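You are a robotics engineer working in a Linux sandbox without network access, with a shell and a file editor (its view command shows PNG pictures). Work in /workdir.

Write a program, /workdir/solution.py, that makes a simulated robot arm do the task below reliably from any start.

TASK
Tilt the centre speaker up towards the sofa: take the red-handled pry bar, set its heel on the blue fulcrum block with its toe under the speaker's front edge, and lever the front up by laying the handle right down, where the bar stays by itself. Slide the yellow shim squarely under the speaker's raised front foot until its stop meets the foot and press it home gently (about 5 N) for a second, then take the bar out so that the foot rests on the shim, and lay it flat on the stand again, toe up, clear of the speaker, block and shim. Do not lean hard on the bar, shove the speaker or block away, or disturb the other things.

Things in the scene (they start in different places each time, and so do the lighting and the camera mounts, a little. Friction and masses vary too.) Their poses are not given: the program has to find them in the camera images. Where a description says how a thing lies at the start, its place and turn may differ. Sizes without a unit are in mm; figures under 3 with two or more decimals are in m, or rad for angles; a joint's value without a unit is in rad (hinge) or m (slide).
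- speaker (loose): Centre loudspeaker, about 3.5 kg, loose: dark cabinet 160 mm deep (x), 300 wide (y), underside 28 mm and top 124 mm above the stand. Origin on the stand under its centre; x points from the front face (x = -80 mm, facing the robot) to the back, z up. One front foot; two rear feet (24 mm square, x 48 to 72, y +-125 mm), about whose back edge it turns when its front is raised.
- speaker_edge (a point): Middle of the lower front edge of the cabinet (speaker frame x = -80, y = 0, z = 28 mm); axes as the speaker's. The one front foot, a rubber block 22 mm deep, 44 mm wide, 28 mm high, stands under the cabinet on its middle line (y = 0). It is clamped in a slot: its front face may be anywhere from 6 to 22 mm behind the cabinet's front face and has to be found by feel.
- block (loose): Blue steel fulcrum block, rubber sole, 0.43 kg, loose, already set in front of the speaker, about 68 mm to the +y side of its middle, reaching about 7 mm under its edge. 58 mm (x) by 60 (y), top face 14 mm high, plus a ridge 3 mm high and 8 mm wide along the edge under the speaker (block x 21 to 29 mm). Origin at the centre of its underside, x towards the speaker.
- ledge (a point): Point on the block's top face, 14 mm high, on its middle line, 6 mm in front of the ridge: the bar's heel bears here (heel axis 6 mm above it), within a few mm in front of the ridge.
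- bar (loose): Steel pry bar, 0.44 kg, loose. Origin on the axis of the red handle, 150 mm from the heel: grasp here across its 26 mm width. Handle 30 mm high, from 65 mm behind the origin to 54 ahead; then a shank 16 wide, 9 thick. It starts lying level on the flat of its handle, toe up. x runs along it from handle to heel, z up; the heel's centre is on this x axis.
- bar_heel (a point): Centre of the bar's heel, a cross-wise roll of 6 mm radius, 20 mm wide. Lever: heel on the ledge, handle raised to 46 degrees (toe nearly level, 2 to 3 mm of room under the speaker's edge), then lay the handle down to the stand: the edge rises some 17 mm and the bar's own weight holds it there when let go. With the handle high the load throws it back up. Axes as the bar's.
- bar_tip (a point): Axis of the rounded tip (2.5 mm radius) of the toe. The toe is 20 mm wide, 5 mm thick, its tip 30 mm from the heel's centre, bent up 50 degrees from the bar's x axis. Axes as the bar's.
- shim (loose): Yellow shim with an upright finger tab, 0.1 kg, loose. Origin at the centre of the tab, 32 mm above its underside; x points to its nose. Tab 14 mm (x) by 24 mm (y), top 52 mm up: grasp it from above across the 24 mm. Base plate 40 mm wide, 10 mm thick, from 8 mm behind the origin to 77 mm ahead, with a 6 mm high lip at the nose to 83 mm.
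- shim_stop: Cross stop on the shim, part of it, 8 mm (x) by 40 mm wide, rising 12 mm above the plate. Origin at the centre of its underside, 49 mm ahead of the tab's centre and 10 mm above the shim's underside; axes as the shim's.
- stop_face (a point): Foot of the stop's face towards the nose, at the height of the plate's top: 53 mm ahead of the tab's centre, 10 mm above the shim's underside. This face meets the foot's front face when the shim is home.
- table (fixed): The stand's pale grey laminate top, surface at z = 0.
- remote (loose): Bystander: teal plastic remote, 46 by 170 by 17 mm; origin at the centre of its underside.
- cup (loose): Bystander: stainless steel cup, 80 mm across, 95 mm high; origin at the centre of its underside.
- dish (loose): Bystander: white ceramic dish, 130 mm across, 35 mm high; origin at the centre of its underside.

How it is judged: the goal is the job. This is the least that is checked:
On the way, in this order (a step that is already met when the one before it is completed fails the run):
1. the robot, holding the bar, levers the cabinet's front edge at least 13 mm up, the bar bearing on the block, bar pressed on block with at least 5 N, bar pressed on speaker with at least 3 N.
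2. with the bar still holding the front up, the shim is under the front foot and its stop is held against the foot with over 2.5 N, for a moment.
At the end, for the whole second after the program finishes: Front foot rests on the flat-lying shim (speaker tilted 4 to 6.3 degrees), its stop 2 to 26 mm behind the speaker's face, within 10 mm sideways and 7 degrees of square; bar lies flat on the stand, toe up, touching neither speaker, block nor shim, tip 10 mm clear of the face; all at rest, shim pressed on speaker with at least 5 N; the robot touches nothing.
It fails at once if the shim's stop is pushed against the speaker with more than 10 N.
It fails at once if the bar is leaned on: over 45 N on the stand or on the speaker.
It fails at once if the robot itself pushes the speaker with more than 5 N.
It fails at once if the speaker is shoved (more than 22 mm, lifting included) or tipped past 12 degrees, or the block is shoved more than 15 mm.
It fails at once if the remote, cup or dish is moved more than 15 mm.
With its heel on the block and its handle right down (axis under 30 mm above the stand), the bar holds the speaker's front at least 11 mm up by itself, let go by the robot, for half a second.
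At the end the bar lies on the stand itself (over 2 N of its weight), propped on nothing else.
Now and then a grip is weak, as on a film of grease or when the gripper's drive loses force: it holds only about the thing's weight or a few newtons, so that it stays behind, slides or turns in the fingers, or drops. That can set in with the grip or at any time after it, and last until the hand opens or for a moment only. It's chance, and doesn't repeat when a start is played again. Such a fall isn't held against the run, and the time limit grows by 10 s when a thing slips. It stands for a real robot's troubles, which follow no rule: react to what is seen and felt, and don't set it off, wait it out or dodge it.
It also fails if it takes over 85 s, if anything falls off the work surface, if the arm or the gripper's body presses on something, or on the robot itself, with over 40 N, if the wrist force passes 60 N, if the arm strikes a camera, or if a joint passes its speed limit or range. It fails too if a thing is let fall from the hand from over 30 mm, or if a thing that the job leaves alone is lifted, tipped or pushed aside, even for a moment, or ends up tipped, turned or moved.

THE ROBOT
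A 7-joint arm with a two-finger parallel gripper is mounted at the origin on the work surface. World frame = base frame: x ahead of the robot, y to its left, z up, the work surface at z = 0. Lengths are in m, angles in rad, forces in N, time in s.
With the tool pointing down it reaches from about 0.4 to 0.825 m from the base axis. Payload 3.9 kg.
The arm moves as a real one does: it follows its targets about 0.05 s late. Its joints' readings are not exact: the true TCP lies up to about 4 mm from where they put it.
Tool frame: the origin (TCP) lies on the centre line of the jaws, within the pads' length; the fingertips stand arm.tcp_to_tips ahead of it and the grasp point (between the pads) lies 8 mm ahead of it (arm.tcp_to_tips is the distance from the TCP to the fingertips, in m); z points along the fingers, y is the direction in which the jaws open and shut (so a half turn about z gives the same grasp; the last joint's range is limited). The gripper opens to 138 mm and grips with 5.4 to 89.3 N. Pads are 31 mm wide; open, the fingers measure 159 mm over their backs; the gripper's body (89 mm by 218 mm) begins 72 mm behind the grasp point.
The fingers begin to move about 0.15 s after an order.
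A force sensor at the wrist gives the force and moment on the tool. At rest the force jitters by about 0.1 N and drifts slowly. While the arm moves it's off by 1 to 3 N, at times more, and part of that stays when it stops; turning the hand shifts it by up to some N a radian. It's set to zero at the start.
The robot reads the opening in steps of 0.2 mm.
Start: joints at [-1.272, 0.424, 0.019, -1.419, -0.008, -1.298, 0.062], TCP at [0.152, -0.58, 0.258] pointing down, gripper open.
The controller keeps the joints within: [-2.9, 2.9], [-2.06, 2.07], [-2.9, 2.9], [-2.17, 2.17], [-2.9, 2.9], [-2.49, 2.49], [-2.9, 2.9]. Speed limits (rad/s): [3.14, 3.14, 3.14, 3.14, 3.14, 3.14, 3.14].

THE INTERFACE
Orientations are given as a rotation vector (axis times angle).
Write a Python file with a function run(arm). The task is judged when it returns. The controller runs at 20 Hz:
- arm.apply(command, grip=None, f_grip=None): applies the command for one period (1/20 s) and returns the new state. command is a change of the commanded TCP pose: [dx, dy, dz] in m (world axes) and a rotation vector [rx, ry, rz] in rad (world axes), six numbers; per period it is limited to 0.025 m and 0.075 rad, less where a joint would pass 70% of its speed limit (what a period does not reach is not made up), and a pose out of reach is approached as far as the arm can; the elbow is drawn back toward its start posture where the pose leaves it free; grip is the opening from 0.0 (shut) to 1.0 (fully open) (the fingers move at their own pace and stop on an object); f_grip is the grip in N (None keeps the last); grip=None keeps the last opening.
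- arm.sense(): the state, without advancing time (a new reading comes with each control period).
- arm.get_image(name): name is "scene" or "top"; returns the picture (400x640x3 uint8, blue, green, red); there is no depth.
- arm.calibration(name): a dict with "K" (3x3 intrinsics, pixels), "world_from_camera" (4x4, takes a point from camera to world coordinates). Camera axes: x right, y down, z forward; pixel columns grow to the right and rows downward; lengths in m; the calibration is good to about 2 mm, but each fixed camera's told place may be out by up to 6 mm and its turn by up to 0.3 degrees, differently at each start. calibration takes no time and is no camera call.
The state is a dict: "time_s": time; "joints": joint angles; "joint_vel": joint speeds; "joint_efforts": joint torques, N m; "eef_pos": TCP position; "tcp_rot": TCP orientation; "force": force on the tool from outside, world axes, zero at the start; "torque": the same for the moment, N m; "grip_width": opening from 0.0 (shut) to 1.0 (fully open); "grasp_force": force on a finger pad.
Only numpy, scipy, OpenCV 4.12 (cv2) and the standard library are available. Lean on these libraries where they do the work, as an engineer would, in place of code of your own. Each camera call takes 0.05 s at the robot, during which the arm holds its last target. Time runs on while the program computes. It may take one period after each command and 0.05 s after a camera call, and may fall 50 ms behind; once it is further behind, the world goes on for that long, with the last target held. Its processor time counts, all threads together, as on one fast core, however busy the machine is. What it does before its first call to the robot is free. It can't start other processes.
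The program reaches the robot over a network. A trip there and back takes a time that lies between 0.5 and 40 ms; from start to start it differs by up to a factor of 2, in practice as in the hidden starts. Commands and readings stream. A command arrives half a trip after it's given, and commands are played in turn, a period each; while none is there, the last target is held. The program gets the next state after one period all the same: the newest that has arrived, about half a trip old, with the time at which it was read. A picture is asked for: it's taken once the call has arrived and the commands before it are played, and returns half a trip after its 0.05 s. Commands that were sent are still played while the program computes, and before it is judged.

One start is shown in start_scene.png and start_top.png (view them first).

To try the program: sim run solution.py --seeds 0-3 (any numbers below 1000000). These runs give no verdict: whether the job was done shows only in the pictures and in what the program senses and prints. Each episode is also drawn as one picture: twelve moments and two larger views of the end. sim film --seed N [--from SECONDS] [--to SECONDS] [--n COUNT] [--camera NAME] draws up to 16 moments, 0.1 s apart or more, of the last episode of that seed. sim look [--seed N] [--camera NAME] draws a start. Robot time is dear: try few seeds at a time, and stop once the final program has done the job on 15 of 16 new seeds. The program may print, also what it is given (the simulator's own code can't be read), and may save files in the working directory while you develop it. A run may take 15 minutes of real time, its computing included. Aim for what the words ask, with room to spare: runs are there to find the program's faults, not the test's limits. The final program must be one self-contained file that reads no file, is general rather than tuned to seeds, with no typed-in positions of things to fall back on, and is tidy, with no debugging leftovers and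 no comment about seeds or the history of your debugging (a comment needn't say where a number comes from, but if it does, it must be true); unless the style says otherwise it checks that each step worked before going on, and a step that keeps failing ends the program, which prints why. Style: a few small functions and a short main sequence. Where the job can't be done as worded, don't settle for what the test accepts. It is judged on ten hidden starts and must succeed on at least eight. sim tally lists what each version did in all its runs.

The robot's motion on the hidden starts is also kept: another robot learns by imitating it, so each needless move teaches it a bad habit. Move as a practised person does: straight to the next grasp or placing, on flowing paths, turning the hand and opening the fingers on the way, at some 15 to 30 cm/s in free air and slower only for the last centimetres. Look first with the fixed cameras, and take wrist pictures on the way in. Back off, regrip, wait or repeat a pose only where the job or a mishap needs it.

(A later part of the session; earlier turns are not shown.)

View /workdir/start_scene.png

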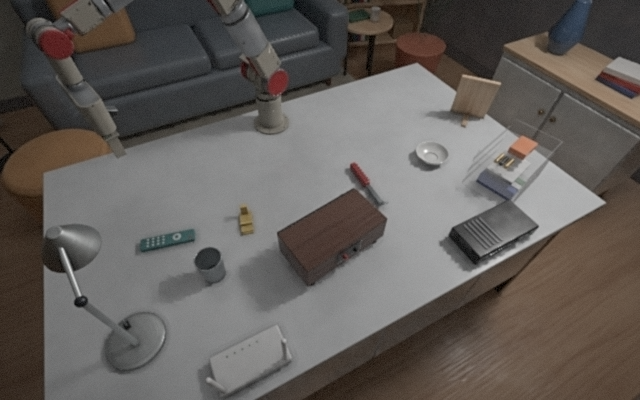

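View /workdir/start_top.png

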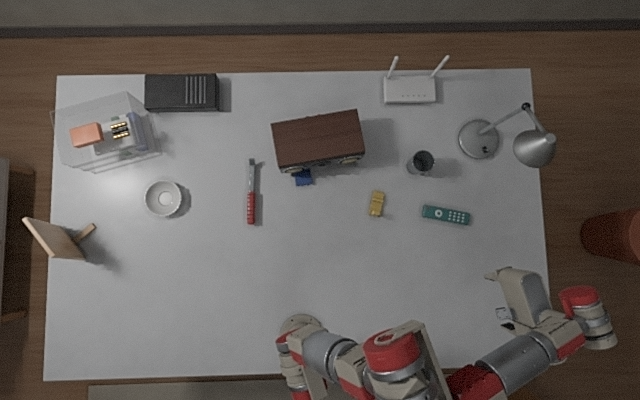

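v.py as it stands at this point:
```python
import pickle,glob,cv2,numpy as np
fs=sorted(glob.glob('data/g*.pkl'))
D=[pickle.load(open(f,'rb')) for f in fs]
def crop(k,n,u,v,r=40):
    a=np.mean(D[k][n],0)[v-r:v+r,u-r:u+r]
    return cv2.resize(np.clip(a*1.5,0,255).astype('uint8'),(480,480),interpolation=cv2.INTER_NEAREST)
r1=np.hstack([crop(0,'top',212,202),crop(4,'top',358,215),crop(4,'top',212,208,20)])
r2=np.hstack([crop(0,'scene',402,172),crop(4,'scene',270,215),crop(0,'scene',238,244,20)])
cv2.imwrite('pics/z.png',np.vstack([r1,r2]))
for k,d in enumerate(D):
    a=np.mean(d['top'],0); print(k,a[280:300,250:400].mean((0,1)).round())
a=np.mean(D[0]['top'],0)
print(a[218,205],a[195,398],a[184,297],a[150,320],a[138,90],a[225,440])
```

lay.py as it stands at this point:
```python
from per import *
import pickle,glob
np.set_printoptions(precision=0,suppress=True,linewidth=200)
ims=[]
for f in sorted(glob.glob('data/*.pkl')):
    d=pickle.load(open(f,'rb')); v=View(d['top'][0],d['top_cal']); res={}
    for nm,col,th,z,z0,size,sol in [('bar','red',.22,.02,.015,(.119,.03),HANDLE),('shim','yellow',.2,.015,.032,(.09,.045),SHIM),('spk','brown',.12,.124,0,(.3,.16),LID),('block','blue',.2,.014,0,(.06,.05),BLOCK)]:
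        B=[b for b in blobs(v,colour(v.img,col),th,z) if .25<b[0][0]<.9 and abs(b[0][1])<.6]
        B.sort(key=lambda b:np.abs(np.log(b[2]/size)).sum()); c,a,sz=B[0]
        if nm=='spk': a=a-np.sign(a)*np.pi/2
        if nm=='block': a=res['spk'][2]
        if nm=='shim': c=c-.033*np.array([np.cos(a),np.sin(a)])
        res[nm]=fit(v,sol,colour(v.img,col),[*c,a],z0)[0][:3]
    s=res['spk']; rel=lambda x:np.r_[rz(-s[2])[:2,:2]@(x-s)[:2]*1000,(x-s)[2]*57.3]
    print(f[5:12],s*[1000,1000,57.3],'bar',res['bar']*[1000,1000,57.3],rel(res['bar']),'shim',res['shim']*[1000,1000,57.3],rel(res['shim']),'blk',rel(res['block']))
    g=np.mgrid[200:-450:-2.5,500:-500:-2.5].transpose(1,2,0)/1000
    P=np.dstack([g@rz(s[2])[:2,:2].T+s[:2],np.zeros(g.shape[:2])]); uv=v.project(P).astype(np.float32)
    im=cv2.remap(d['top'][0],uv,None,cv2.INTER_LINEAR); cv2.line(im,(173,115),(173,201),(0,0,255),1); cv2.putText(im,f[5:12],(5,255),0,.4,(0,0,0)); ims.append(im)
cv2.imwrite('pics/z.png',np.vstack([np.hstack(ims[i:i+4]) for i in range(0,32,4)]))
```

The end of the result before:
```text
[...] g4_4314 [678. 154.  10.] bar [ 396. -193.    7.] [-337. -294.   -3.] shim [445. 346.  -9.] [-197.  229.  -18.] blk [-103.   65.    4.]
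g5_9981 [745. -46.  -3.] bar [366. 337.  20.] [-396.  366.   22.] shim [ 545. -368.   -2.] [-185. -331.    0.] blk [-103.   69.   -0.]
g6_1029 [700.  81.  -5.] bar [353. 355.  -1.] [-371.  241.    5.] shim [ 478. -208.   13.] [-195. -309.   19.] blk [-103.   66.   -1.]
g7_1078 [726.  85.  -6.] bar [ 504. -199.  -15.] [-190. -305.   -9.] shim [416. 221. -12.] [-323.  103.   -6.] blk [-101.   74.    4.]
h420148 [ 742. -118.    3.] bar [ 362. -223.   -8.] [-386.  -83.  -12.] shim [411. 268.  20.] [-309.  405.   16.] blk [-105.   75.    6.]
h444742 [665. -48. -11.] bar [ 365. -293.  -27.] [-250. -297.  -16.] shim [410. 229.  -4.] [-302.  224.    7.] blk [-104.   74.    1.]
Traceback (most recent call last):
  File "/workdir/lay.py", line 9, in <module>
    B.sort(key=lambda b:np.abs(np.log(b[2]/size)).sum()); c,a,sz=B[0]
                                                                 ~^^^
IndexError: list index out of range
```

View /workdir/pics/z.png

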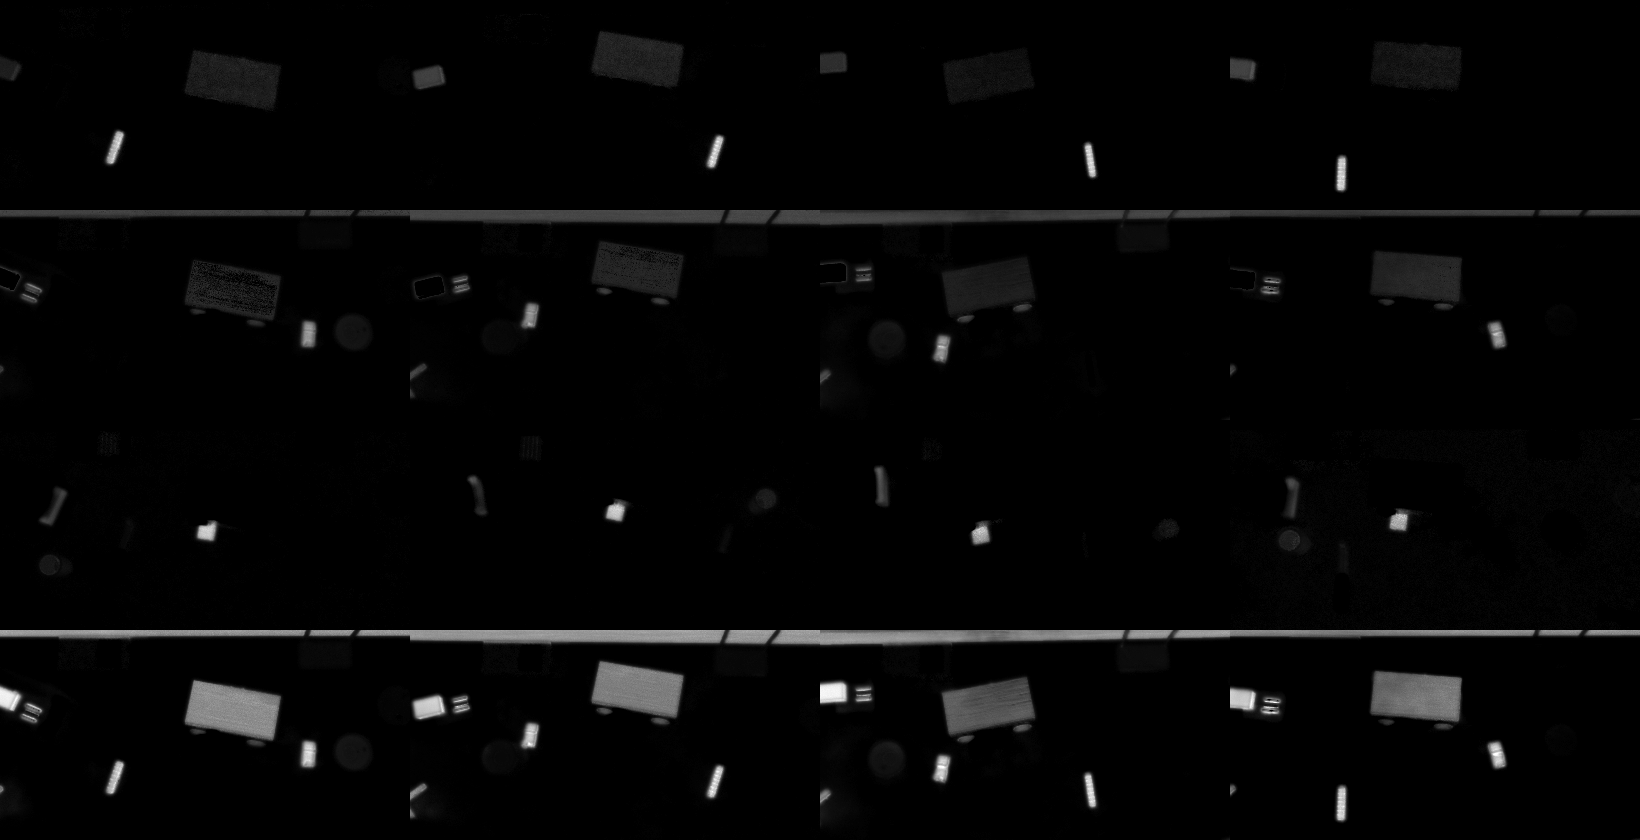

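```bash
cd /workdir; cat > v.py <<'E'
import pickle,glob,cv2,numpy as np
fs=sorted(glob.glob('data/h*.pkl'))
ims=[]
for f in fs:
    im=pickle.load(open(f,'rb'))['top'][0][60:290,90:510].copy(); cv2.putText(im,f[5:12],(5,225),0,.4,(0,0,0)); ims.append(im)
cv2.imwrite('pics/z.png',np.vstack([np.hstack(ims[i:i+4]) for i in range(0,24,4)]))
E
python3 v.py
```

View /workdir/pics/z.png

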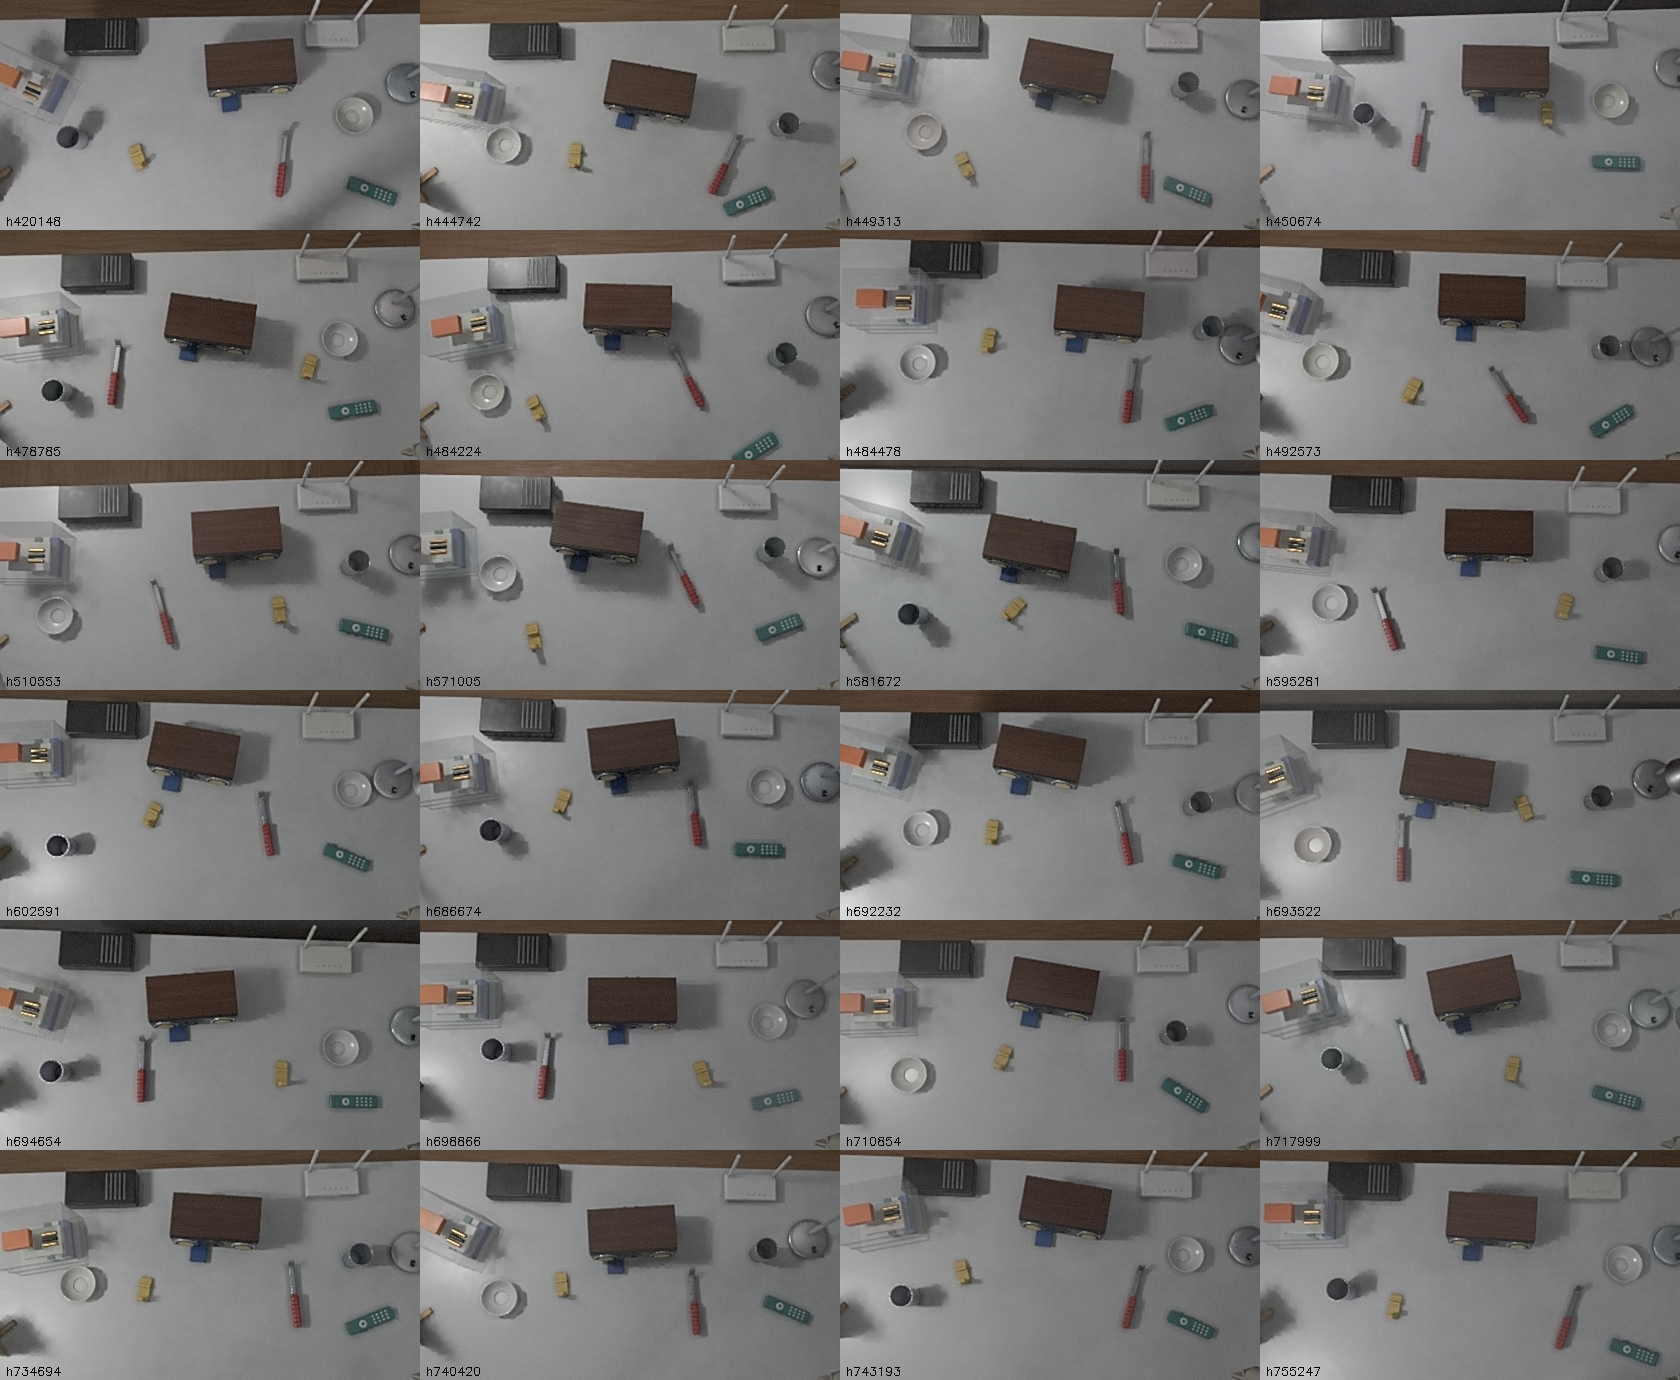

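```bash
cd /workdir; cat > fk.py <<'E'
import pickle,numpy as np
from scipy.spatial.transform import Rotation as Rot
from scipy.optimize import least_squares
np.set_printoptions(precision=3,suppress=True,linewidth=200)
d=pickle.load(open('logs/375126.pkl','rb')); S=[l[3] for l in d['L']]
for s in S[::20]: print('%.1f'%s['time_s'],s['joints'],s['eef_pos'],np.hypot(*s['eef_pos'][:2]).round(3))
E
python3 fk.py
```

```text
0.2 [-1.272  0.424  0.026 -1.428 -0.004 -1.296  0.066] [ 0.157 -0.576  0.254] 0.597
1.2 [-1.017  0.301  0.11  -1.582 -0.04  -1.252  0.052] [ 0.297 -0.459  0.264] 0.547
2.2 [-0.703  0.258  0.238 -1.636 -0.069 -1.246 -0.061] [ 0.445 -0.293  0.266] 0.533
3.2 [-0.545  0.249  0.194 -2.069 -0.07  -0.816 -0.425] [ 0.396 -0.196  0.12 ] 0.441
4.2 [-0.437  0.416  0.058 -2.14  -0.047 -0.582 -0.463] [ 0.388 -0.196  0.03 ] 0.435
5.2 [-0.4    0.423  0.012 -2.124 -0.013 -0.592 -0.497] [ 0.39  -0.197  0.031] 0.437
6.2 [-0.372  0.321 -0.022 -2.068  0.007 -0.744 -0.517] [ 0.392 -0.197  0.091] 0.439
7.2 [-0.077  0.278  0.042 -1.871 -0.065 -1.252 -0.135] [ 0.397 -0.067  0.183] 0.403
8.2 [ 0.235  0.687  0.194 -1.405  0.054 -1.786  0.254] [0.432 0.165 0.173] 0.462
9.2 [ 0.255  0.771  0.185 -1.324  0.058 -1.831  0.259] [0.447 0.177 0.154] 0.481
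10.2 [ 0.266  0.782  0.166 -1.324  0.063 -1.817  0.248] [0.449 0.177 0.146] 0.482
11.2 [ 0.274  0.787  0.154 -1.328  0.067 -1.813  0.246] [0.446 0.177 0.143] 0.48
12.2 [ 0.277  0.789  0.148 -1.324  0.07  -1.817  0.24 ] [0.447 0.177 0.143] 0.481
13.2 [ 0.277  0.807  0.148 -1.288  0.07  -1.837  0.24 ] [0.456 0.18  0.143] 0.49
14.2 [ 0.277  0.824  0.148 -1.252  0.068 -1.856  0.239] [0.465 0.182 0.143] 0.5
15.2 [ 0.274  0.842  0.149 -1.214  0.063 -1.876  0.231] [0.476 0.182 0.144] 0.509
16.2 [ 0.272  0.861  0.154 -1.176  0.058 -1.896  0.234] [0.485 0.184 0.143] 0.519
17.2 [ 0.27   0.85   0.153 -1.196  0.054 -1.867  0.244] [0.485 0.183 0.14 ] 0.519
18.2 [ 0.306  0.704  0.104 -1.443  0.053 -1.564  0.222] [0.462 0.179 0.117] 0.495
19.2 [ 0.36   0.585  0.053 -1.673  0.052 -1.252  0.218] [0.443 0.176 0.089] 0.477
20.2 [ 0.431  0.501 -0.002 -1.886  0.043 -0.916  0.235] [0.433 0.174 0.058] 0.466
21.2 [ 0.494  0.473 -0.049 -2.015  0.029 -0.681  0.26 ] [0.43  0.173 0.036] 0.464
22.2 [ 0.502  0.468 -0.06  -2.014  0.033 -0.66   0.251] [0.438 0.176 0.039] 0.472
23.3 [ 0.517  0.315 -0.075 -1.92   0.022 -0.91   0.26 ] [0.436 0.176 0.139] 0.47
24.3 [ 0.159  0.268 -0.204 -1.959  0.057 -0.918 -0.158] [ 0.439 -0.04   0.152] 0.441
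```

```bash
cd /workdir; cat > fk.py <<'E'
import pickle,numpy as np
from scipy.spatial.transform import Rotation as Rot
from scipy.optimize import least_squares
np.set_printoptions(precision=4,suppress=True,linewidth=200)
d=pickle.load(open('logs/375126.pkl','rb')); S=[l[3] for l in d['L']][::4]
Q=np.array([s['joints'] for s in S]);P=np.array([s['eef_pos'] for s in S]);R0=Rot.from_rotvec([s['tcp_rot'] for s in S])
ax=np.array([[0,0,1],[0,1,0],[0,0,1],[0,-1,0],[0,0,1],[0,-1,0],[0,0,1.]])
R=Rot.identity(len(Q)); Rs=[]
for i in range(7):
    R=R*Rot.from_rotvec(Q[:,i:i+1]*ax[i]); Rs.append(R.as_matrix())
print((R.inv()*R0).as_rotvec()[::20])
for cols in ([(0,2),(1,2),(3,2),(5,2)],[(0,2),(0,0),(1,2),(2,0),(3,0),(3,2),(5,2),(5,0),(0,1),(2,1),(4,1)]):
    A=np.stack([Rs[i][:,:,j].ravel() for i,j in cols],1); x=np.linalg.lstsq(A,P.ravel(),rcond=None)[0]; print(x,np.abs(A@x-P.ravel()).max())
E
python3 fk.py
```

```text
[[ 0.     -0.      3.1416]
 [ 0.     -0.      3.1416]
 [-0.      0.     -3.1416]
 [ 0.      0.     -3.1416]
 [-0.      0.      3.1416]
 [ 0.     -0.      3.1416]
 [ 0.     -0.      3.1416]]
[0.1879 0.5191 0.3902 0.3043] 0.04230742782897917
[ 0.2339  0.      0.5019 -0.      0.      0.4061  0.3238 -0.      0.0656 -0.057  -0.0414] 4.996003610813204e-16
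```

```bash
cd /workdir; cat > solution.py <<'E'
"""Lever a speaker's front up with a pry bar, shim its foot, and lay the bar down.

The fixed cameras place things to within a centimetre; the rest is done by feel.
A pose is the array [x, y, z, yaw, pitch]; a positive pitch dips the x axis.
"""
import itertools

import cv2
import numpy as np
from scipy.optimize import least_squares
from scipy.spatial.transform import Rotation
from scipy.special import ndtr

DT = 0.05
TRIES = 4
UP = np.array([0, 0, 1.0, 0, 0])

# The robot.
START_TCP = np.array([0.152, -0.58, 0.258])
TOOL_DOWN = np.diag([1.0, -1.0, -1.0])
GRASP_DEPTH = 0.008         # TCP to grasp point
SENSOR_DEPTH = 0.192        # force sensor to TCP
WRIST_DEPTH = 0.324         # wrist centre to TCP
SHOULDER_HEIGHT = 0.234
MIN_SPAN = 0.438            # shoulder to wrist centre with the elbow nearly folded
MAX_OPENING = 0.138

# The things. The bar's pose is that of its heel, the shim's that of its tab.
BAR_LENGTH = 0.150          # grasp place to heel
BAR_WIDTH, TAB_WIDTH = 0.026, 0.024
BAR_Z, TAB_Z = 0.015, 0.032  # lying on the stand
LEDGE_Z = 0.020             # heel's axis when on the block
LEDGE_X = 0.0158            # heel's axis when against the ridge, block frame
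BLOCK_X, BLOCK_Y = -0.102, 0.068    # speaker frame
HOME_X = (-0.126, -0.109)   # tab with the stop at the nearest and the deepest foot, speaker frame
ENTRY_PITCH, EXIT_PITCH, DOWN_PITCH = np.radians([46, 34, -0.7])
RAISED_TILT = np.radians(7.3)


def box(x, y, z):
    """Corners of a box given by its extents in mm."""
    return np.array(list(itertools.product(x, y, z))) / 1000


def tilted(points, angle):
    """Points of the speaker after it has turned about its rear feet."""
    hinge = np.array([0.072, 0, 0])
    return hinge + Rotation.from_rotvec([0, angle, 0]).apply(points - hinge)


# Coloured parts, as unions of convex solids.
HANDLE = [np.vstack([box((-215, -96), (-13, 13), (-9, 9)), box((-215, -96), (-8, 8), (-15, 15))])]
SHIM = [box((-8, 77), (-20, 20), (-32, -22)), box((77, 83), (-20, 20), (-32, -26)),
        box((-7, 7), (-12, 12), (-22, 20)), box((45, 53), (-20, 20), (-22, -10))]
BLOCK = [box((-29, 29), (-30, 30), (0, 14))]
CABINET = [box((-80, 80), (-150, 150), (28, 124))]
LID = [box((-80, 80), (-150, 150), (123, 124))]


class Mishap(Exception):
    """A step did not go as it should."""


def axes(yaw, pitch=0.0):
    return Rotation.from_euler("ZY", [yaw, pitch]).as_matrix()


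def place(frame, x=0.0, y=0.0, z=0.0, pitch=0.0):
    """The pose at (x, y) in a pose's level frame, at height z above the stand."""
    return np.r_[frame[:2] + axes(frame[3])[:2, :2] @ [x, y], z, frame[3], pitch]


def local(frame, point):
    """A point's (x, y) in a pose's level frame."""
    return (point[..., :2] - frame[:2]) @ axes(frame[3])[:2, :2]


def ahead(pose):
    """Unit step along a pose's heading."""
    return np.array([np.cos(pose[3]), np.sin(pose[3]), 0, 0, 0])


def posed(points, pose):
    return pose[:3] + points @ axes(*pose[3:]).T


# ------------------------------------------------------------------ seeing

class Camera:
    """A fixed camera and the colour maps of its latest picture."""

    def __init__(self, arm, name):
        calibration = arm.calibration(name)
        self.arm, self.name, self.K = arm, name, np.array(calibration["K"])
        mount = np.array(calibration["world_from_camera"])
        self.rot, self.pos = mount[:3, :3], mount[:3, 3]
        self.picture = None

    def snap(self):
        picture = self.arm.get_image(self.name).astype(np.float32)
        grey = np.median(picture[120:300:4, 160:480:4], axis=(0, 1))    # mostly the stand
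        self.picture = picture * (130 / grey).astype(np.float32)

    def colour(self, name):
        b, g, r = cv2.split(self.picture)
        if name == "red":
            return (r - g - 1.5 * abs(g - b)) / (r + 20)
        if name == "yellow":
            return (np.minimum(r, g) - b - 2 * np.maximum(0, r - 1.3 * g)) / (r + 20)
        if name == "blue":
            return (b - r - np.maximum(0, 2 * g - b - r)) / (b + 20)
        return (r - b) / (r + 20)

    def project(self, points, nudge=np.zeros(6)):
        rot = Rotation.from_rotvec(nudge[3:]).as_matrix() @ self.rot if nudge.any() else self.rot
        rays = (points - self.pos - nudge[:3]) @ rot @ self.K.T
        return rays[..., :2] / rays[..., 2:]

    def on_plane(self, pixels, z):
        rays = np.c_[pixels, np.ones(len(pixels))] @ np.linalg.inv(self.K).T @ self.rot.T
        return self.pos + rays * (z - self.pos[2]) / rays[:, 2:]

    def outline_distance(self, solids, pose, pixels):
        """Signed distance of pixels from the solids' silhouette, negative inside."""
        distances = []
        for solid in solids:
            corners = self.project(posed(solid, pose))
            hull = corners[cv2.convexHull(corners.astype(np.float32), returnPoints=False)[:, 0]]
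            normals = (np.roll(hull, -1, axis=0) - hull)[:, ::-1] * [1, -1]
            normals /= np.linalg.norm(normals, axis=1, keepdims=True)
            distances.append((pixels @ normals.T - (hull * normals).sum(1)).max(1))
        return np.min(distances, axis=0)

    def spot(self, colour, solids, z):
        """Rough lying pose from the patch of colour that best matches the solids in size."""
        points = np.vstack(solids)
        middle, size = (points.min(0) + points.max(0)) / 2, np.ptp(points[:, :2], axis=0)
        shade = cv2.GaussianBlur(self.colour(colour), (0, 0), 0.8)
        found = []
        for level in (0.06, 0.1, 0.15, 0.22):
            count, labels, stats, centres = cv2.connectedComponentsWithStats((shade > level).astype(np.uint8))
            for i, centre in enumerate(self.on_plane(centres[1:count], z + middle[2]), 1):
                if not (40 < stats[i, 4] < 9000 and 0.2 < centre[0] < 0.9 and abs(centre[1]) < 0.55):
                    continue
                u, v, width, height = stats[i, :4]
                pixels = np.argwhere(labels[v:v + height, u:u + width] == i)[:, ::-1] + [u, v]
                spread, directions = np.linalg.eigh(np.cov(self.on_plane(pixels, centre[2])[:, :2].T))
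                mismatch = abs(np.log(np.sqrt(12 * abs(spread) + 1e-9) / np.sort(size))).sum()
                along = directions[:, int(size[0] > size[1])]
                yaw = np.arctan2(*(along * np.sign(along[0]))[::-1])
                found.append((mismatch - level, place(np.r_[centre, yaw], -middle[0], z=z)))
        return min(found, key=lambda patch: patch[0])[1] if found else None


def fit(cameras, colour, solids, guess, free=(0, 1, 3)):
    """Fit the solids' silhouettes to a colour. Returns the pose and the misfit (0 to 1)."""
    pose, free = guess.copy(), list(free)
    shades = [camera.colour(colour) for camera in cameras]
    for _ in range(2):
        patches = []
        for camera, shade in zip(cameras, shades):
            corners = camera.project(posed(np.vstack(solids), pose)).astype(int)
            low, high = np.maximum(corners.min(0) - 6, 0), np.minimum(corners.max(0) + 7, shade.shape[::-1])
            pixels = np.indices(np.maximum(high - low, 0)).reshape(2, -1).T + low
            distance = camera.outline_distance(solids, pose, pixels)
            pixels, distance = pixels[abs(distance) < 5], distance[abs(distance) < 5]
            values = shade[pixels[:, 1], pixels[:, 0]]
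            if min((distance > 2).sum(), (distance < -1).sum()) < 10:
                return pose, 1.0
            outside, inside = np.median(values[distance > 2]), np.percentile(values[distance < -1], 60)
            if inside - outside < 0.05:
                return pose, 1.0
            patches.append((camera, pixels, np.clip((values - outside) / (inside - outside), 0, 1)))

        def misfit(x):
            pose[free] = x[:-1]
            return np.concatenate([ndtr(x[-1] - camera.outline_distance(solids, pose, pixels)) - cover
                                   for camera, pixels, cover in patches])

        scale = np.r_[np.array([0.003, 0.003, 0.003, 0.03, 0.03])[free], 1]
        result = least_squares(misfit, np.r_[pose[free], 0], x_scale=scale, loss="soft_l1",
                               f_scale=0.2, xtol=1e-4, ftol=1e-3, max_nfev=15)
        pose[free] = result.x[:-1]
    shrunk = max(0, abs(result.x[-1]) - 1.3)
    return pose, np.sqrt(np.mean(result.fun ** 2)) + shrunk


class Scene:
    """Where the speaker, block, bar and shim are believed to be."""

    def __init__(self, arm):
        self.top, self.side = self.cameras = [Camera(arm, "top"), Camera(arm, "scene")]
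        self.snap()
        self.speaker = self.find("speaker", "brown", LID, 0.0, tolerance=0.3)
        self.bar = self.find("bar", "red", HANDLE, BAR_Z)
        self.shim = self.find("shim", "yellow", SHIM, TAB_Z)
        expected = place(self.speaker, BLOCK_X, BLOCK_Y)
        self.block, misfit = fit([self.top], "blue", BLOCK, expected, free=(0, 1))
        if misfit > 0.35 or np.linalg.norm(self.block - expected) > 0.025:
            raise Mishap("the block is not seen in front of the speaker")
        self.reconcile()

    def snap(self):
        for camera in self.cameras:
            camera.snap()

    def find(self, name, colour, solids, z, tolerance=0.2):
        guess = self.top.spot(colour, solids, z)
        pose, misfit = (None, 1.0) if guess is None else fit([self.top], colour, solids, guess)
        if misfit > tolerance:
            raise Mishap(f"the {name} is not seen lying on the stand")
        return pose

    def reconcile(self):
        """Nudge the cameras, within their stated errors, until they agree on where things are."""
        marks, pixels = [], []
        for colour, solids, pose in (("brown", CABINET, self.speaker), ("red", HANDLE, self.bar),
                                     ("yellow", SHIM, self.shim)):
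            other, misfit = fit([self.side], colour, solids, pose)
            if misfit < 0.23 and np.linalg.norm((other - pose)[:2]) < 0.035:
                middle = np.vstack(solids).mean(0)
                marks.append(posed(middle, pose))
                pixels.append([self.top.project(marks[-1]), self.side.project(posed(middle, other))])
        if not marks:
            return
        marks, pixels = np.array(marks), np.array(pixels)
        sigma = np.repeat([0.0035, 0.0025], 3)

        def errors(x):
            moved = marks + np.c_[x[12:].reshape(-1, 2), np.zeros(len(marks))] / 1000
            seen = [camera.project(moved, n * sigma) for camera, n in zip(self.cameras, x[:12].reshape(2, 6))]
            return np.r_[x[:12], ((np.stack(seen, axis=1) - pixels) / 0.5).ravel()]

        nudges = least_squares(errors, np.zeros(12 + 2 * len(marks))).x[:12].reshape(2, 6) * sigma
        things = (self.speaker, self.block, self.bar, self.shim)
        before = [self.top.project(thing[None, :3]) for thing in things]
        for camera, nudge in zip(self.cameras, nudges):
            camera.pos = camera.pos + nudge[:3]
            camera.rot = Rotation.from_rotvec(nudge[3:]).as_matrix() @ camera.rot
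        for thing, pixel in zip(things, before):
            thing[:2] = self.top.on_plane(pixel, thing[2])[0, :2]
            thing[3] += nudges[0, 5]

    def shift(self, offset):
        """Move the cameras and all that they saw, to agree with what the hand has felt."""
        for point in (self.speaker, self.block, self.bar, self.shim, self.top.pos, self.side.pos):
            point[:2] += offset[:2]

    def check_bar(self, expected):
        """The bar's pose in the latest pictures, which must be near the expected one."""
        for camera in self.cameras:
            pose, misfit = fit([camera], "red", HANDLE, expected)
            if misfit < 0.15:
                handles = [place(p, -BAR_LENGTH) for p in (pose, expected)]
                if np.all(abs(handles[0] - handles[1]) < [0.015, 0.015, 1, 0.12, 1]):
                    return pose
        raise Mishap("the bar is not seen where it was left")


# ------------------------------------------------------------------ moving

def span_shortfall(tcp, rot):
    """How far outwards the hand must move for the elbow not to fold too far."""
    wrist = tcp + rot[:, 2] * WRIST_DEPTH
    least = np.sqrt(max(0, MIN_SPAN ** 2 - (wrist[2] - SHOULDER_HEIGHT) ** 2))
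    return max(0, least / np.hypot(*wrist[:2]) - 1) * np.r_[wrist[:2], 0]


def reachable_tilt(poses, wanted):
    """The hand's pitch nearest the wanted one with which all these places are well in reach."""
    for tilt in np.arange(wanted, 0.5, 0.01):
        if not any(span_shortfall(p[:3] - 0.015 * ahead(p)[:3], axes(p[3], tilt)).any() for p in poses):
            break
    return tilt


class Hand:
    """Steers the grasp point, or a point of the thing held, and feels the forces on it."""

    def __init__(self, arm):
        self.arm, self.state = arm, arm.sense()
        yaw = self.angles()[0]
        self.tcp, self.rot = START_TCP, axes(yaw)
        self.opening, self.squeeze = MAX_OPENING, 40.0
        self.zero = np.zeros(6)
        self.steer_fingers()

    def angles(self):
        return Rotation.from_matrix(self.turn()).as_euler("ZYX")[:2]

    def turn(self):
        return Rotation.from_rotvec(self.state["tcp_rot"]).as_matrix() @ TOOL_DOWN

    def steer(self, offset, tilt, width=None):
        """From now on steer this point of the hand's frame, with pitches counted from tilt."""
        self.offset, self.tilt, self.width = offset, tilt, width
        yaw, pitch, _ = Rotation.from_matrix(self.rot).as_euler("ZYX")
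        self.pose = np.r_[self.tcp + self.rot @ offset, yaw, pitch - tilt]

    def steer_fingers(self):
        self.steer(np.array([0, 0, -GRASP_DEPTH]), 0.0)

    def felt(self):
        """The steered point's pose as the joints read it."""
        return np.r_[self.state["eef_pos"] + self.turn() @ self.offset, self.angles() - [0, self.tilt]]

    def gap(self):
        return self.state["grip_width"] * MAX_OPENING

    def wrench(self):
        return np.r_[self.state["force"], self.state["torque"]]

    def load(self):
        """Backward and upward force at the steered point since the last zeroing.

        The backward part is taken from the moment, which is much the steadier reading.
        """
        level = axes(self.pose[3])
        force, moment = (self.wrench() - self.zero).reshape(2, 3) @ level
        lever = level.T @ self.rot @ (self.offset - [0, 0, SENSOR_DEPTH])
        return np.array([-(moment[1] + lever[0] * force[2]) / lever[2], force[2]])

    def tcp_for(self, pose):
        rot = axes(pose[3], pose[4] + self.tilt)
        return pose[:3] - rot @ self.offset, rot

    def step(self, pose):
        tcp, rot = self.tcp_for(pose)
        tcp = tcp + span_shortfall(tcp, rot)
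        command = np.r_[tcp - self.tcp, Rotation.from_matrix(rot @ self.rot.T).as_rotvec()]
        self.state = self.arm.apply(command, grip=self.opening / MAX_OPENING, f_grip=self.squeeze)
        self.tcp, self.rot, self.pose = tcp, rot, pose.copy()
        if self.width and self.gap() < self.width - 0.006:
            raise Mishap("it slipped out of the fingers")

    def tare(self, drift=0.0, periods=4):
        """Zero the force sensor, at rest or on the move."""
        readings = []
        for _ in range(periods):
            self.step(self.pose + drift * DT)
            readings.append(self.wrench())
        self.zero = np.mean(readings[1:], axis=0)

    def path(self, waypoints, speed, blend):
        """Poses, one per period, along the waypoints, with corners, start and stop rounded off."""
        points = np.array([self.pose, *waypoints])
        travel = np.diff([self.tcp_for(point)[0] for point in points], axis=0)
        legs = np.maximum(np.linalg.norm(travel, axis=1) / speed,
                          np.linalg.norm(np.diff(points[:, 3:], axis=0), axis=1) / 0.9)
        times = np.r_[0, np.cumsum(legs + 1e-6)]
        window = np.hanning(round(blend / DT) + 2)[1:-1]
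        clock = np.arange(2 - len(window), times[-1] / DT + len(window)) * DT
        return np.transpose([np.convolve(np.interp(clock, times, column), window / window.sum(), "valid")
                             for column in points.T])

    def move(self, *waypoints, speed=0.27, blend=0.6, limit=18.0):
        start = self.state["force"]
        for pose in self.path(waypoints, speed, blend):
            self.step(pose)
            if np.linalg.norm(self.state["force"] - start) > limit:
                self.step(self.felt())
                raise Mishap("the hand met something on its way")

    def close(self, thing, width, squeeze):
        """Grip the thing at this pose, and from then on steer that pose."""
        self.opening, self.squeeze = 0.0, squeeze
        gaps = []
        while len(gaps) < 7 or (len(gaps) < 30 and np.ptp(gaps[-3:]) > 0.0005):
            self.step(self.pose)
            gaps.append(self.gap())
        if abs(self.gap() - width) > 0.003:
            raise Mishap(f"the fingers closed on {self.gap() * 1000:.0f} mm, not {width * 1000:.0f}")
        offset = self.turn().T @ (thing[:3] - self.state["eef_pos"])
        self.steer(offset * [1, 0, 1], self.angles()[1] - thing[4], width)

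    def open(self, opening=0.05):
        self.opening = opening
        self.steer_fingers()
        for _ in range(20):
            self.step(self.pose)
            if self.gap() > opening - 0.012:
                break

    def touch_down(self, height, slack, force=2.2):
        """Lower the thing until it bears, within slack of this height. Returns its pose."""
        descent = -0.014 * UP
        self.tare(descent)
        while self.load()[1] < force:
            if self.felt()[2] < height - slack or self.pose[2] < height - slack - 0.004:
                raise Mishap("it met nothing to bear on")
            self.step(self.pose + descent * DT)
        contact = self.felt()
        self.step(np.r_[self.pose[:2], contact[2], self.pose[3:]])
        if contact[2] > height + slack:
            raise Mishap("it touched down too high")
        return contact


def give_way(hand, poses, wanted):
    """Follow the poses while giving way, so as to keep the backward and upward force as wanted."""
    give, error = np.zeros(2), np.zeros(2)
    for pose in poses:
        force = (hand.wrench() - hand.zero)[:3] @ axes(pose[3])
        if np.linalg.norm(force) > 35:
            raise Mishap("the bar is jammed")
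        error += 0.5 * (np.array([-force[0], force[2]]) - wanted - error)
        give = np.clip(give + 0.0006 * DT * error, -0.007, 0.007)
        back, up = give + 0.00012 * error
        hand.step(pose - back * ahead(pose) + up * UP)


# ------------------------------------------------------------------ the job

def reach_for(hand, grasp, opening):
    """Go over whatever stands about and come down on the grasp along the fingers."""
    here = hand.pose
    above = grasp + np.r_[axes(*grasp[3:])[:, 2] * 0.075, 0, 0]
    route = [above, grasp]
    if here[2] < above[2] - 0.02:
        route.insert(0, np.r_[here[:3] + hand.rot[:, 2] * (above[2] - here[2] - 0.01), here[3:]])
    elif np.linalg.norm((above - here)[:2]) > 0.25:
        bearings = np.linspace(np.arctan2(here[1], here[0]), np.arctan2(above[1], above[0]), 8)
        radii = np.linspace(np.hypot(*here[:2]), np.hypot(*above[:2]), 8)
        arc = np.linspace(here, above + 0.04 * UP, 8)
        arc[:, :2] = np.c_[radii * np.cos(bearings), radii * np.sin(bearings)]
        route = [*arc[1:-1], above, grasp]
    hand.opening = opening
    hand.move(*route)


def take_bar(hand, bar, next_heel, opening):
    """Grip the handle, with the hand tilted enough to reach the bar's next lying place too."""
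    origin = posed(np.array([-BAR_LENGTH, 0, 0.005]), bar)
    grasp = np.r_[origin, bar[3], 0]
    tilt = reachable_tilt([grasp, place(next_heel, -BAR_LENGTH, z=0.02)], 0.0)
    grasp[2] += 0.008 * np.sin(tilt)
    grasp[4] = bar[4] + tilt
    reach_for(hand, grasp, opening)
    hand.zero = hand.wrench()
    hand.close(bar, BAR_WIDTH, 80.0)


def reach_for_shim(hand, scene):
    """Open fingers round the tab, the hand set back so that its body will clear the speaker."""
    grasp = place(scene.shim, -0.005, z=0.041)
    grasp[4] = reachable_tilt([grasp, place(scene.speaker, -0.19, z=0.041)], -0.14)
    reach_for(hand, grasp, 0.056)


def carry(hand, scene, goal, height, front):
    """Carry the held thing to the goal at this height, not passing the speaker ahead of x = front."""
    start = hand.pose
    (x, y), (goal_x, goal_y) = local(scene.speaker, start), local(scene.speaker, goal)
    route = [np.r_[start[:2], height, start[3], start[4] + 0.2 * (goal[4] - start[4])]]
    if x > front:
        route.append(place(scene.speaker, front, y, height, 0.4 * goal[4]))
    route.append(place(scene.speaker, min(goal_x, front), goal_y, height, goal[4]))
    hand.move(*route, goal, speed=0.24)


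def shim_in_lane(scene):
    """Does the shim lie where the bar's handle and the fingers have to come down?"""
    x, y = local(scene.block, posed(np.vstack(SHIM), scene.shim)).T
    return x.max() > -0.225 and y.min() < 0.045 and y.max() > -0.045


def clear_lane(hand, scene):
    """Move the shim out of the handle's way, to the speaker's other side."""
    if not shim_in_lane(scene):
        return
    bar_side = max(local(scene.speaker, place(scene.bar, x))[1] for x in (0.02, -0.215))
    side = np.clip(bar_side + 0.09, -0.15, -0.03) if bar_side < 0 else -0.15
    goal = place(scene.speaker, -0.2, side, TAB_Z + 0.008)
    reach_for_shim(hand, scene)
    hand.close(scene.shim, TAB_WIDTH, 40.0)
    carry(hand, scene, goal, TAB_Z + 0.04, -0.2)
    scene.shim = hand.touch_down(TAB_Z, 0.005)
    scene.shim[2], scene.shim[4] = TAB_Z, 0
    hand.open()


def seat_bar(hand, scene):
    """Set the heel on the block and slide it on to the ridge, the toe passing under the speaker."""
    contact = hand.touch_down(LEDGE_Z, 0.011)
    longer = (contact[2] - LEDGE_Z) / np.sin(ENTRY_PITCH)   # the grip's true place along the handle
    hand.steer(hand.offset + longer * axes(0, -hand.tilt)[:, 0], hand.tilt, hand.width)
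    line, height, speed = hand.pose.copy(), hand.pose[2], 0.0
    while True:
        back, up = hand.load()
        to_go = LEDGE_X - local(scene.block, hand.felt())[0]
        if back > 2.0 + 0.5 * max(up, 0) and to_go < 0.026:
            break
        if to_go < -0.013 or back > 10:
            raise Mishap("the heel did not find the ridge")
        speed = min(speed + 0.005, np.clip(2 * (to_go - 0.004), 0.011, 0.03))
        height = np.clip(height + 0.0005 * DT * (up - 2.5), LEDGE_Z - 0.003, LEDGE_Z + 0.002)
        line += speed * DT * ahead(line)
        line[2] = height + 0.00015 * (up - 2.5)
        hand.step(line)
    if to_go > 0.013:
        raise Mishap("the toe caught before the heel reached the ridge")
    scene.shift(-to_go * ahead(line))


def lever_up(hand, scene):
    """Lever the speaker's front up and leave the bar holding it."""
    ledge = place(scene.block, LEDGE_X, z=LEDGE_Z)
    take_bar(hand, scene.bar, ledge, 0.062)
    sides = [local(scene.speaker, thing)[1] for thing in (scene.bar, scene.shim, scene.block)]
    over_shim = min(sides[0], sides[2]) - 0.05 < sides[1] < max(sides[0], sides[2]) + 0.05
    carry(hand, scene, place(scene.block, -0.02, z=LEDGE_Z + 0.014, pitch=ENTRY_PITCH),
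          0.09 if over_shim else 0.05, -0.155)
    seat_bar(hand, scene)
    down = np.r_[hand.pose[:4], DOWN_PITCH]
    give_way(hand, hand.path([down], 0.065, 0.6), wanted=[3.0, 7.0])
    scene.bar = np.r_[hand.felt()[:2], LEDGE_Z, hand.felt()[3], np.radians(-1.3)]
    hand.open()


def check_lever(hand, scene):
    """See that the bar stayed; its place, known to the hand, shows the cameras' sideways error."""
    scene.snap()
    left_at = scene.bar.copy()
    seen = scene.check_bar(left_at)
    error = place(left_at, -BAR_LENGTH) - place(seen, -BAR_LENGTH)
    print("DBG err", local(np.r_[0, 0, 0, left_at[3]], error), (left_at - seen)[3])
    scene.shift(error - (error @ ahead(left_at)) * ahead(left_at))
    scene.bar = left_at


def press_home(hand, scene):
    """Slide the shim on until its stop meets the foot, and press with 5 N for a second."""
    line, speed = hand.pose.copy(), 0.0
    while hand.load()[0] < 2.0:
        x = local(scene.speaker, hand.felt())[0]
        if x > HOME_X[1] + 0.007:
            raise Mishap("the shim's stop did not meet the foot")
        speed = min(speed + 0.01, np.clip(2.5 * (HOME_X[0] - 0.004 - x), 0.009, 0.05))
        line += speed * DT * ahead(line)
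        hand.step(line)
    met = local(scene.speaker, hand.felt())[0]
    print("DBG met", met, hand.state["time_s"])
    if met < HOME_X[0] - 0.009:
        raise Mishap("the shim caught before its stop reached the foot")
    pressed = 0.0
    for _ in range(80):
        force = hand.load()[0]
        x = local(scene.speaker, hand.felt())[0]
        pressed += DT * (force > 4.0)
        if pressed > 1.05:
            return
        if x > met + 0.005:
            break
        hand.step(place(scene.speaker, x + 0.0003 * (5.0 - force), z=line[2]))
    raise Mishap("the shim gave way in the fingers")


def shim_foot(hand, scene):
    """Put the shim under the raised foot."""
    reach_for_shim(hand, scene)
    check_lever(hand, scene)
    hand.close(scene.shim, TAB_WIDTH, 50.0)
    over_bar = local(scene.speaker, scene.shim)[1] > 0.03
    carry(hand, scene, place(scene.speaker, -0.172, z=TAB_Z + 0.009),
          TAB_Z + (0.06 if over_bar else 0.03), -0.19)
    contact = hand.touch_down(TAB_Z, 0.005, force=1.8)
    hand.step(np.r_[hand.pose[:2], contact[2] + 0.0008, hand.pose[3:]])
    press_home(hand, scene)
    scene.shim = hand.felt()
    hand.open(0.046)


def put_bar_away(hand, scene):
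    """Let the foot down on the shim, draw the bar out and lay it behind the block."""
    rest = place(scene.block, -0.062, z=BAR_Z)
    take_bar(hand, scene.bar, rest, 0.048)
    raised = np.r_[hand.pose[:4], EXIT_PITCH]
    give_way(hand, hand.path([raised], 0.08, 0.5), wanted=[0.0, 0.5])
    heel = local(scene.block, hand.pose)
    hand.move(place(scene.block, heel[0] - 0.004, heel[1], LEDGE_Z + 0.004, EXIT_PITCH),
              place(scene.block, -0.028, 0, LEDGE_Z + 0.007, EXIT_PITCH - 0.05),
              rest + 0.008 * UP, speed=0.13, blend=0.4)
    hand.touch_down(BAR_Z, 0.007)
    hand.open()
    hand.move(hand.pose + 0.12 * UP)
    scene.snap()
    scene.bar = scene.check_bar(rest)


def run(arm):
    try:
        scene, hand = Scene(arm), Hand(arm)
        for step in (clear_lane, lever_up, shim_foot, put_bar_away):
            step(hand, scene)
            print("DBG", step.__name__, hand.state["time_s"])
    except Mishap as why:
        print("Stopped:", why)
E
cat > off.py <<'E'
import pickle,glob,time,numpy as np,solution as S
np.set_printoptions(precision=0,suppress=True,linewidth=200)
class A:
    def __init__(s,d): s.d=d
    def calibration(s,n): return s.d[n+'_cal']
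    def get_image(s,n): return s.d[n][0]
of=S.fit; mis=[]
def f(*a,**k):
    r=of(*a,**k); mis.append(r[1]); return r
S.fit=f
for fn in sorted(glob.glob('data/*.pkl')):
    d=pickle.load(open(fn,'rb')); t=time.time(); mis.clear()
    try: s=S.Scene(A(d))
    except S.Mishap as e: print(fn,e,mis); continue
    t=time.time()-t; m=' '.join('%.2f'%x for x in mis)
    rel=lambda p:np.r_[S.local(s.speaker,p)*1000,(p-s.speaker)[3]*57.3]
    dd=[(of([s.side],c,so,p)[0]-p)[:2]*1000 for c,so,p in(('brown',S.CABINET,s.speaker),('red',S.HANDLE,s.bar),('yellow',S.SHIM,s.shim))]
    print(fn[5:12],'%.2fs'%t,s.speaker[[0,1,3]]*[1000,1000,57.3],'bar',rel(s.bar),'shim',rel(s.shim),'blk',rel(s.block)[:2],m,np.ravel(dd),'LANE'*S.shim_in_lane(s).item() if hasattr(S.shim_in_lane(s),'item') else '')
E
OMP_NUM_THREADS=1 python3 off.py
```

```text
g0_8407 0.42s [656. -76. -11.] bar [-135.  348.   -6.] shim [-113. -297.    4.] blk [-102.   74.] 0.11 0.08 0.09 0.17 0.13 0.12 0.10 [ 1. -1. -6. -3. -0.  0.] 
g1_2804 0.37s [739.  24.   2.] bar [-153.  193.    1.] shim [-328. -325.   17.] blk [-101.   66.] 0.12 0.07 0.10 0.19 0.18 0.12 0.09 [-1.  1. -1. -7.  2.  1.] 
g2_3205 0.35s [ 666. -100.   -9.] bar [-147.  188.  -16.] shim [-224. -175.   -3.] blk [-102.   71.] 0.10 0.07 0.10 0.17 0.17 0.12 0.11 [ 0. -1. -5. -1.  2.  2.] 
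g3_3906 0.37s [739. -35. -10.] bar [-100. -356.   -9.] shim [-244.  363.    4.] blk [-100.   65.] 0.13 0.08 0.09 0.14 0.17 0.12 0.11 [ 3.  2. -3. -0. -1.  2.] 
g4_4314 0.35s [680. 150.  10.] bar [-187. -302.   -3.] shim [-197.  229.  -18.] blk [-103.   65.] 0.19 0.06 0.09 0.15 0.21 0.10 0.18 [ 0.  1.  1. -2.  1.  0.] 
g5_9981 0.50s [746. -44.  -3.] bar [-257.  422.   22.] shim [-185. -330.    0.] blk [-103.   69.] 0.16 0.07 0.09 0.15 0.17 0.11 0.10 [-0.  2.  2. -6.  0.  0.] 
g6_1029 0.37s [701.  80.  -5.] bar [-222.  253.    5.] shim [-195. -309.   19.] blk [-103.   66.] 0.13 0.07 0.09 0.14 0.22 0.10 0.09 [ 1.  2. -3. -8.  1. -1.] 
g7_1078 0.37s [725.  87.  -6.] bar [ -42. -329.   -9.] shim [-323.  103.   -6.] blk [-101.   74.] 0.12 0.08 0.09 0.16 0.12 0.13 0.10 [ 3. -1. -6.  1.  2.  0.] LANE
h420148 0.35s [ 741. -115.    3.] bar [-238. -112.  -11.] shim [-309.  405.   16.] blk [-104.   75.] 0.13 0.07 0.09 0.14 0.18 0.13 0.10 [ 1.  2. -4.  2.  3. -5.] 
h444742 0.36s [666. -48. -11.] bar [-106. -339.  -16.] shim [-302.  224.    7.] blk [-103.   74.] 0.11 0.08 0.09 0.14 0.22 0.13 0.09 [ 1.  0. -3.  1.  2. -1.] 
h449313 0.38s [729. -27. -11.] bar [-168. -328.    9.] shim [-422.  275.   37.] blk [-106.   63.] 0.13 0.06 0.08 0.13 0.29 0.12 0.09 [ 2. -1. -2. -1.  2. -1.] 
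h450674 0.36s [ 717. -121.   -3.] bar [-128.  293.   -6.] shim [-170. -162.   -0.] blk [-106.   62.] 0.14 0.06 0.09 0.11 0.36 0.10 0.14 [ 2. -3.  0. -4. -0. -1.] 
h478785 0.37s [666.   3. -10.] bar [-116.  327.    3.] shim [-125. -367.   -9.] blk [-101.   72.] 0.12 0.07 0.10 0.18 0.13 0.12 0.11 [ 1.  0. -4. -4.  1.  1.] 
h484224 0.35s [723.  24.  -4.] bar [-135. -173.   28.] shim [-389.  303.   31.] blk [-103.   60.] 0.12 0.07 0.08 0.12 0.26 0.12 0.09 [ 2. -0.  2. -3.  1. -1.] 
h484478 0.34s [ 681. -139.   -4.] bar [-157. -151.   -4.] shim [-152.  388.   -4.] blk [-102.   70.] 0.12 0.07 0.09 0.16 0.16 0.15 0.09 [ 1. -0. -5.  1.  2. -2.] 
h492573 0.36s [757. -39.  -1.] bar [-244.  -49.   35.] shim [-357.  255.  -22.] blk [-99.  60.] 0.12 0.07 0.09 0.22 0.14 0.10 0.09 [ 1.  0. -1. -2. -0. -1.] 
h510553 0.37s [730. -89.   2.] bar [-147.  299.   13.] shim [-298. -139.    2.] blk [-105.   74.] 0.13 0.07 0.09 0.14 0.13 0.11 0.09 [ 0.  1.  2. -4.  1. -0.] 
h571005 0.35s [737. 116.  -8.] bar [ -11. -264.   33.] shim [-423.  166.   22.] blk [-102.   65.] 0.17 0.06 0.08 0.18 0.12 0.10 0.09 [-0.  2.  0. -1.  1. -3.] 
h581672 0.34s [667.  96. -10.] bar [  39. -301.   15.] shim [-257.   45.  -32.] blk [-104.   70.] 0.12 0.08 0.10 0.11 0.20 0.12 0.11 [ 1.  2. -2. -1.  2. -2.] LANE
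h595281 0.35s [721. -26.   0.] bar [-203.  394.   21.] shim [-268. -269.  -17.] blk [-100.   67.] 0.11 0.08 0.10 0.16 0.39 0.11 0.09 [ 3. -1.  2. -3. -0. -0.] 
h602591 0.32s [748.  71.  -9.] bar [-102. -263.   19.] shim [-267.  130.  -14.] blk [-101.   73.] 0.13 0.07 0.08 0.18 0.17 0.12 0.09 [ 0.  1. -3. -0.  1. -1.] LANE
h686674 0.33s [756.   1.   8.] bar [-142. -189.   -0.] shim [-170.  297.  -28.] blk [-103.   68.] 0.14 0.07 0.09 0.18 0.23 0.11 0.10 [-1.  1. -2. -1.  2.  0.] 
h692232 0.63s [769.  68. -10.] bar [-112. -307.   21.] shim [-327.  125.    5.] blk [-103.   66.] 0.14 0.08 0.08 0.12 0.16 0.11 0.09 [ 2. -0. -3. -0.  2. -1.] LANE
h693522 0.57s [684.  68. -10.] bar [-156.  148.    9.] shim [ -74. -296.   28.] blk [-103.   77.] 0.13 0.07 0.09 0.16 0.11 0.11 0.10 [ 0.  0. -3. -6.  0. -1.] 
h694654 0.64s [708.  63.   6.] bar [-125.  192.   -5.] shim [-317. -292.   -8.] blk [-101.   65.] 0.10 0.07 0.09 0.14 0.20 0.14 0.10 [ 1.  0. -2. -6.  2.  1.] 
h698866 0.61s [685. -13.   1.] bar [-115.  305.   -5.] shim [-279. -264.   17.] blk [-102.   60.] 0.11 0.08 0.09 0.15 0.17 0.13 0.09 [-0.  0. -2. -8.  1.  1.] 
h710854 0.55s [754.  -8. -10.] bar [ -59. -263.    9.] shim [-298.  148.  -12.] blk [-102.   71.] 0.13 0.08 0.09 0.15 0.17 0.12 0.09 [ 2.  1. -4. -2.  1. -1.] LANE
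h717999 0.37s [745.  -2.  11.] bar [-62. 290.   8.] shim [-334.  -65.  -23.] blk [-104.   68.] 0.12 0.07 0.09 0.14 0.17 0.11 0.10 [-2.  1.  2. -3.  1.  0.] 
h734694 0.36s [740.   0.  -5.] bar [-132. -274.   10.] shim [-282.  247.   -5.] blk [-101.   59.] 0.13 0.08 0.09 0.16 0.20 0.12 0.09 [ 2.  0. -4. -2.  3. -0.] 
h740420 0.45s [688.  16.   4.] bar [-155. -206.    0.] shim [-195.  266.    3.] blk [-105.   69.] 0.13 0.07 0.09 0.15 0.25 0.12 0.10 [ 1.  4. -0. -0.  1.  0.] 
h743193 0.39s [767. -43.  -8.] bar [-168. -305.   -6.] shim [-310.  319.   26.] blk [-102.   62.] 0.13 0.08 0.09 0.16 0.17 0.13 0.10 [ 2.  2. -3. -0.  1. -3.] 
h755247 0.47s [732. -39.  -3.] bar [-222. -321.  -15.] shim [-355.  330.   -7.] blk [-104.   66.] 0.12 0.07 0.09 0.15 0.15 0.13 0.08 [ 2.  2. -3. -1.  2. -3.]
```

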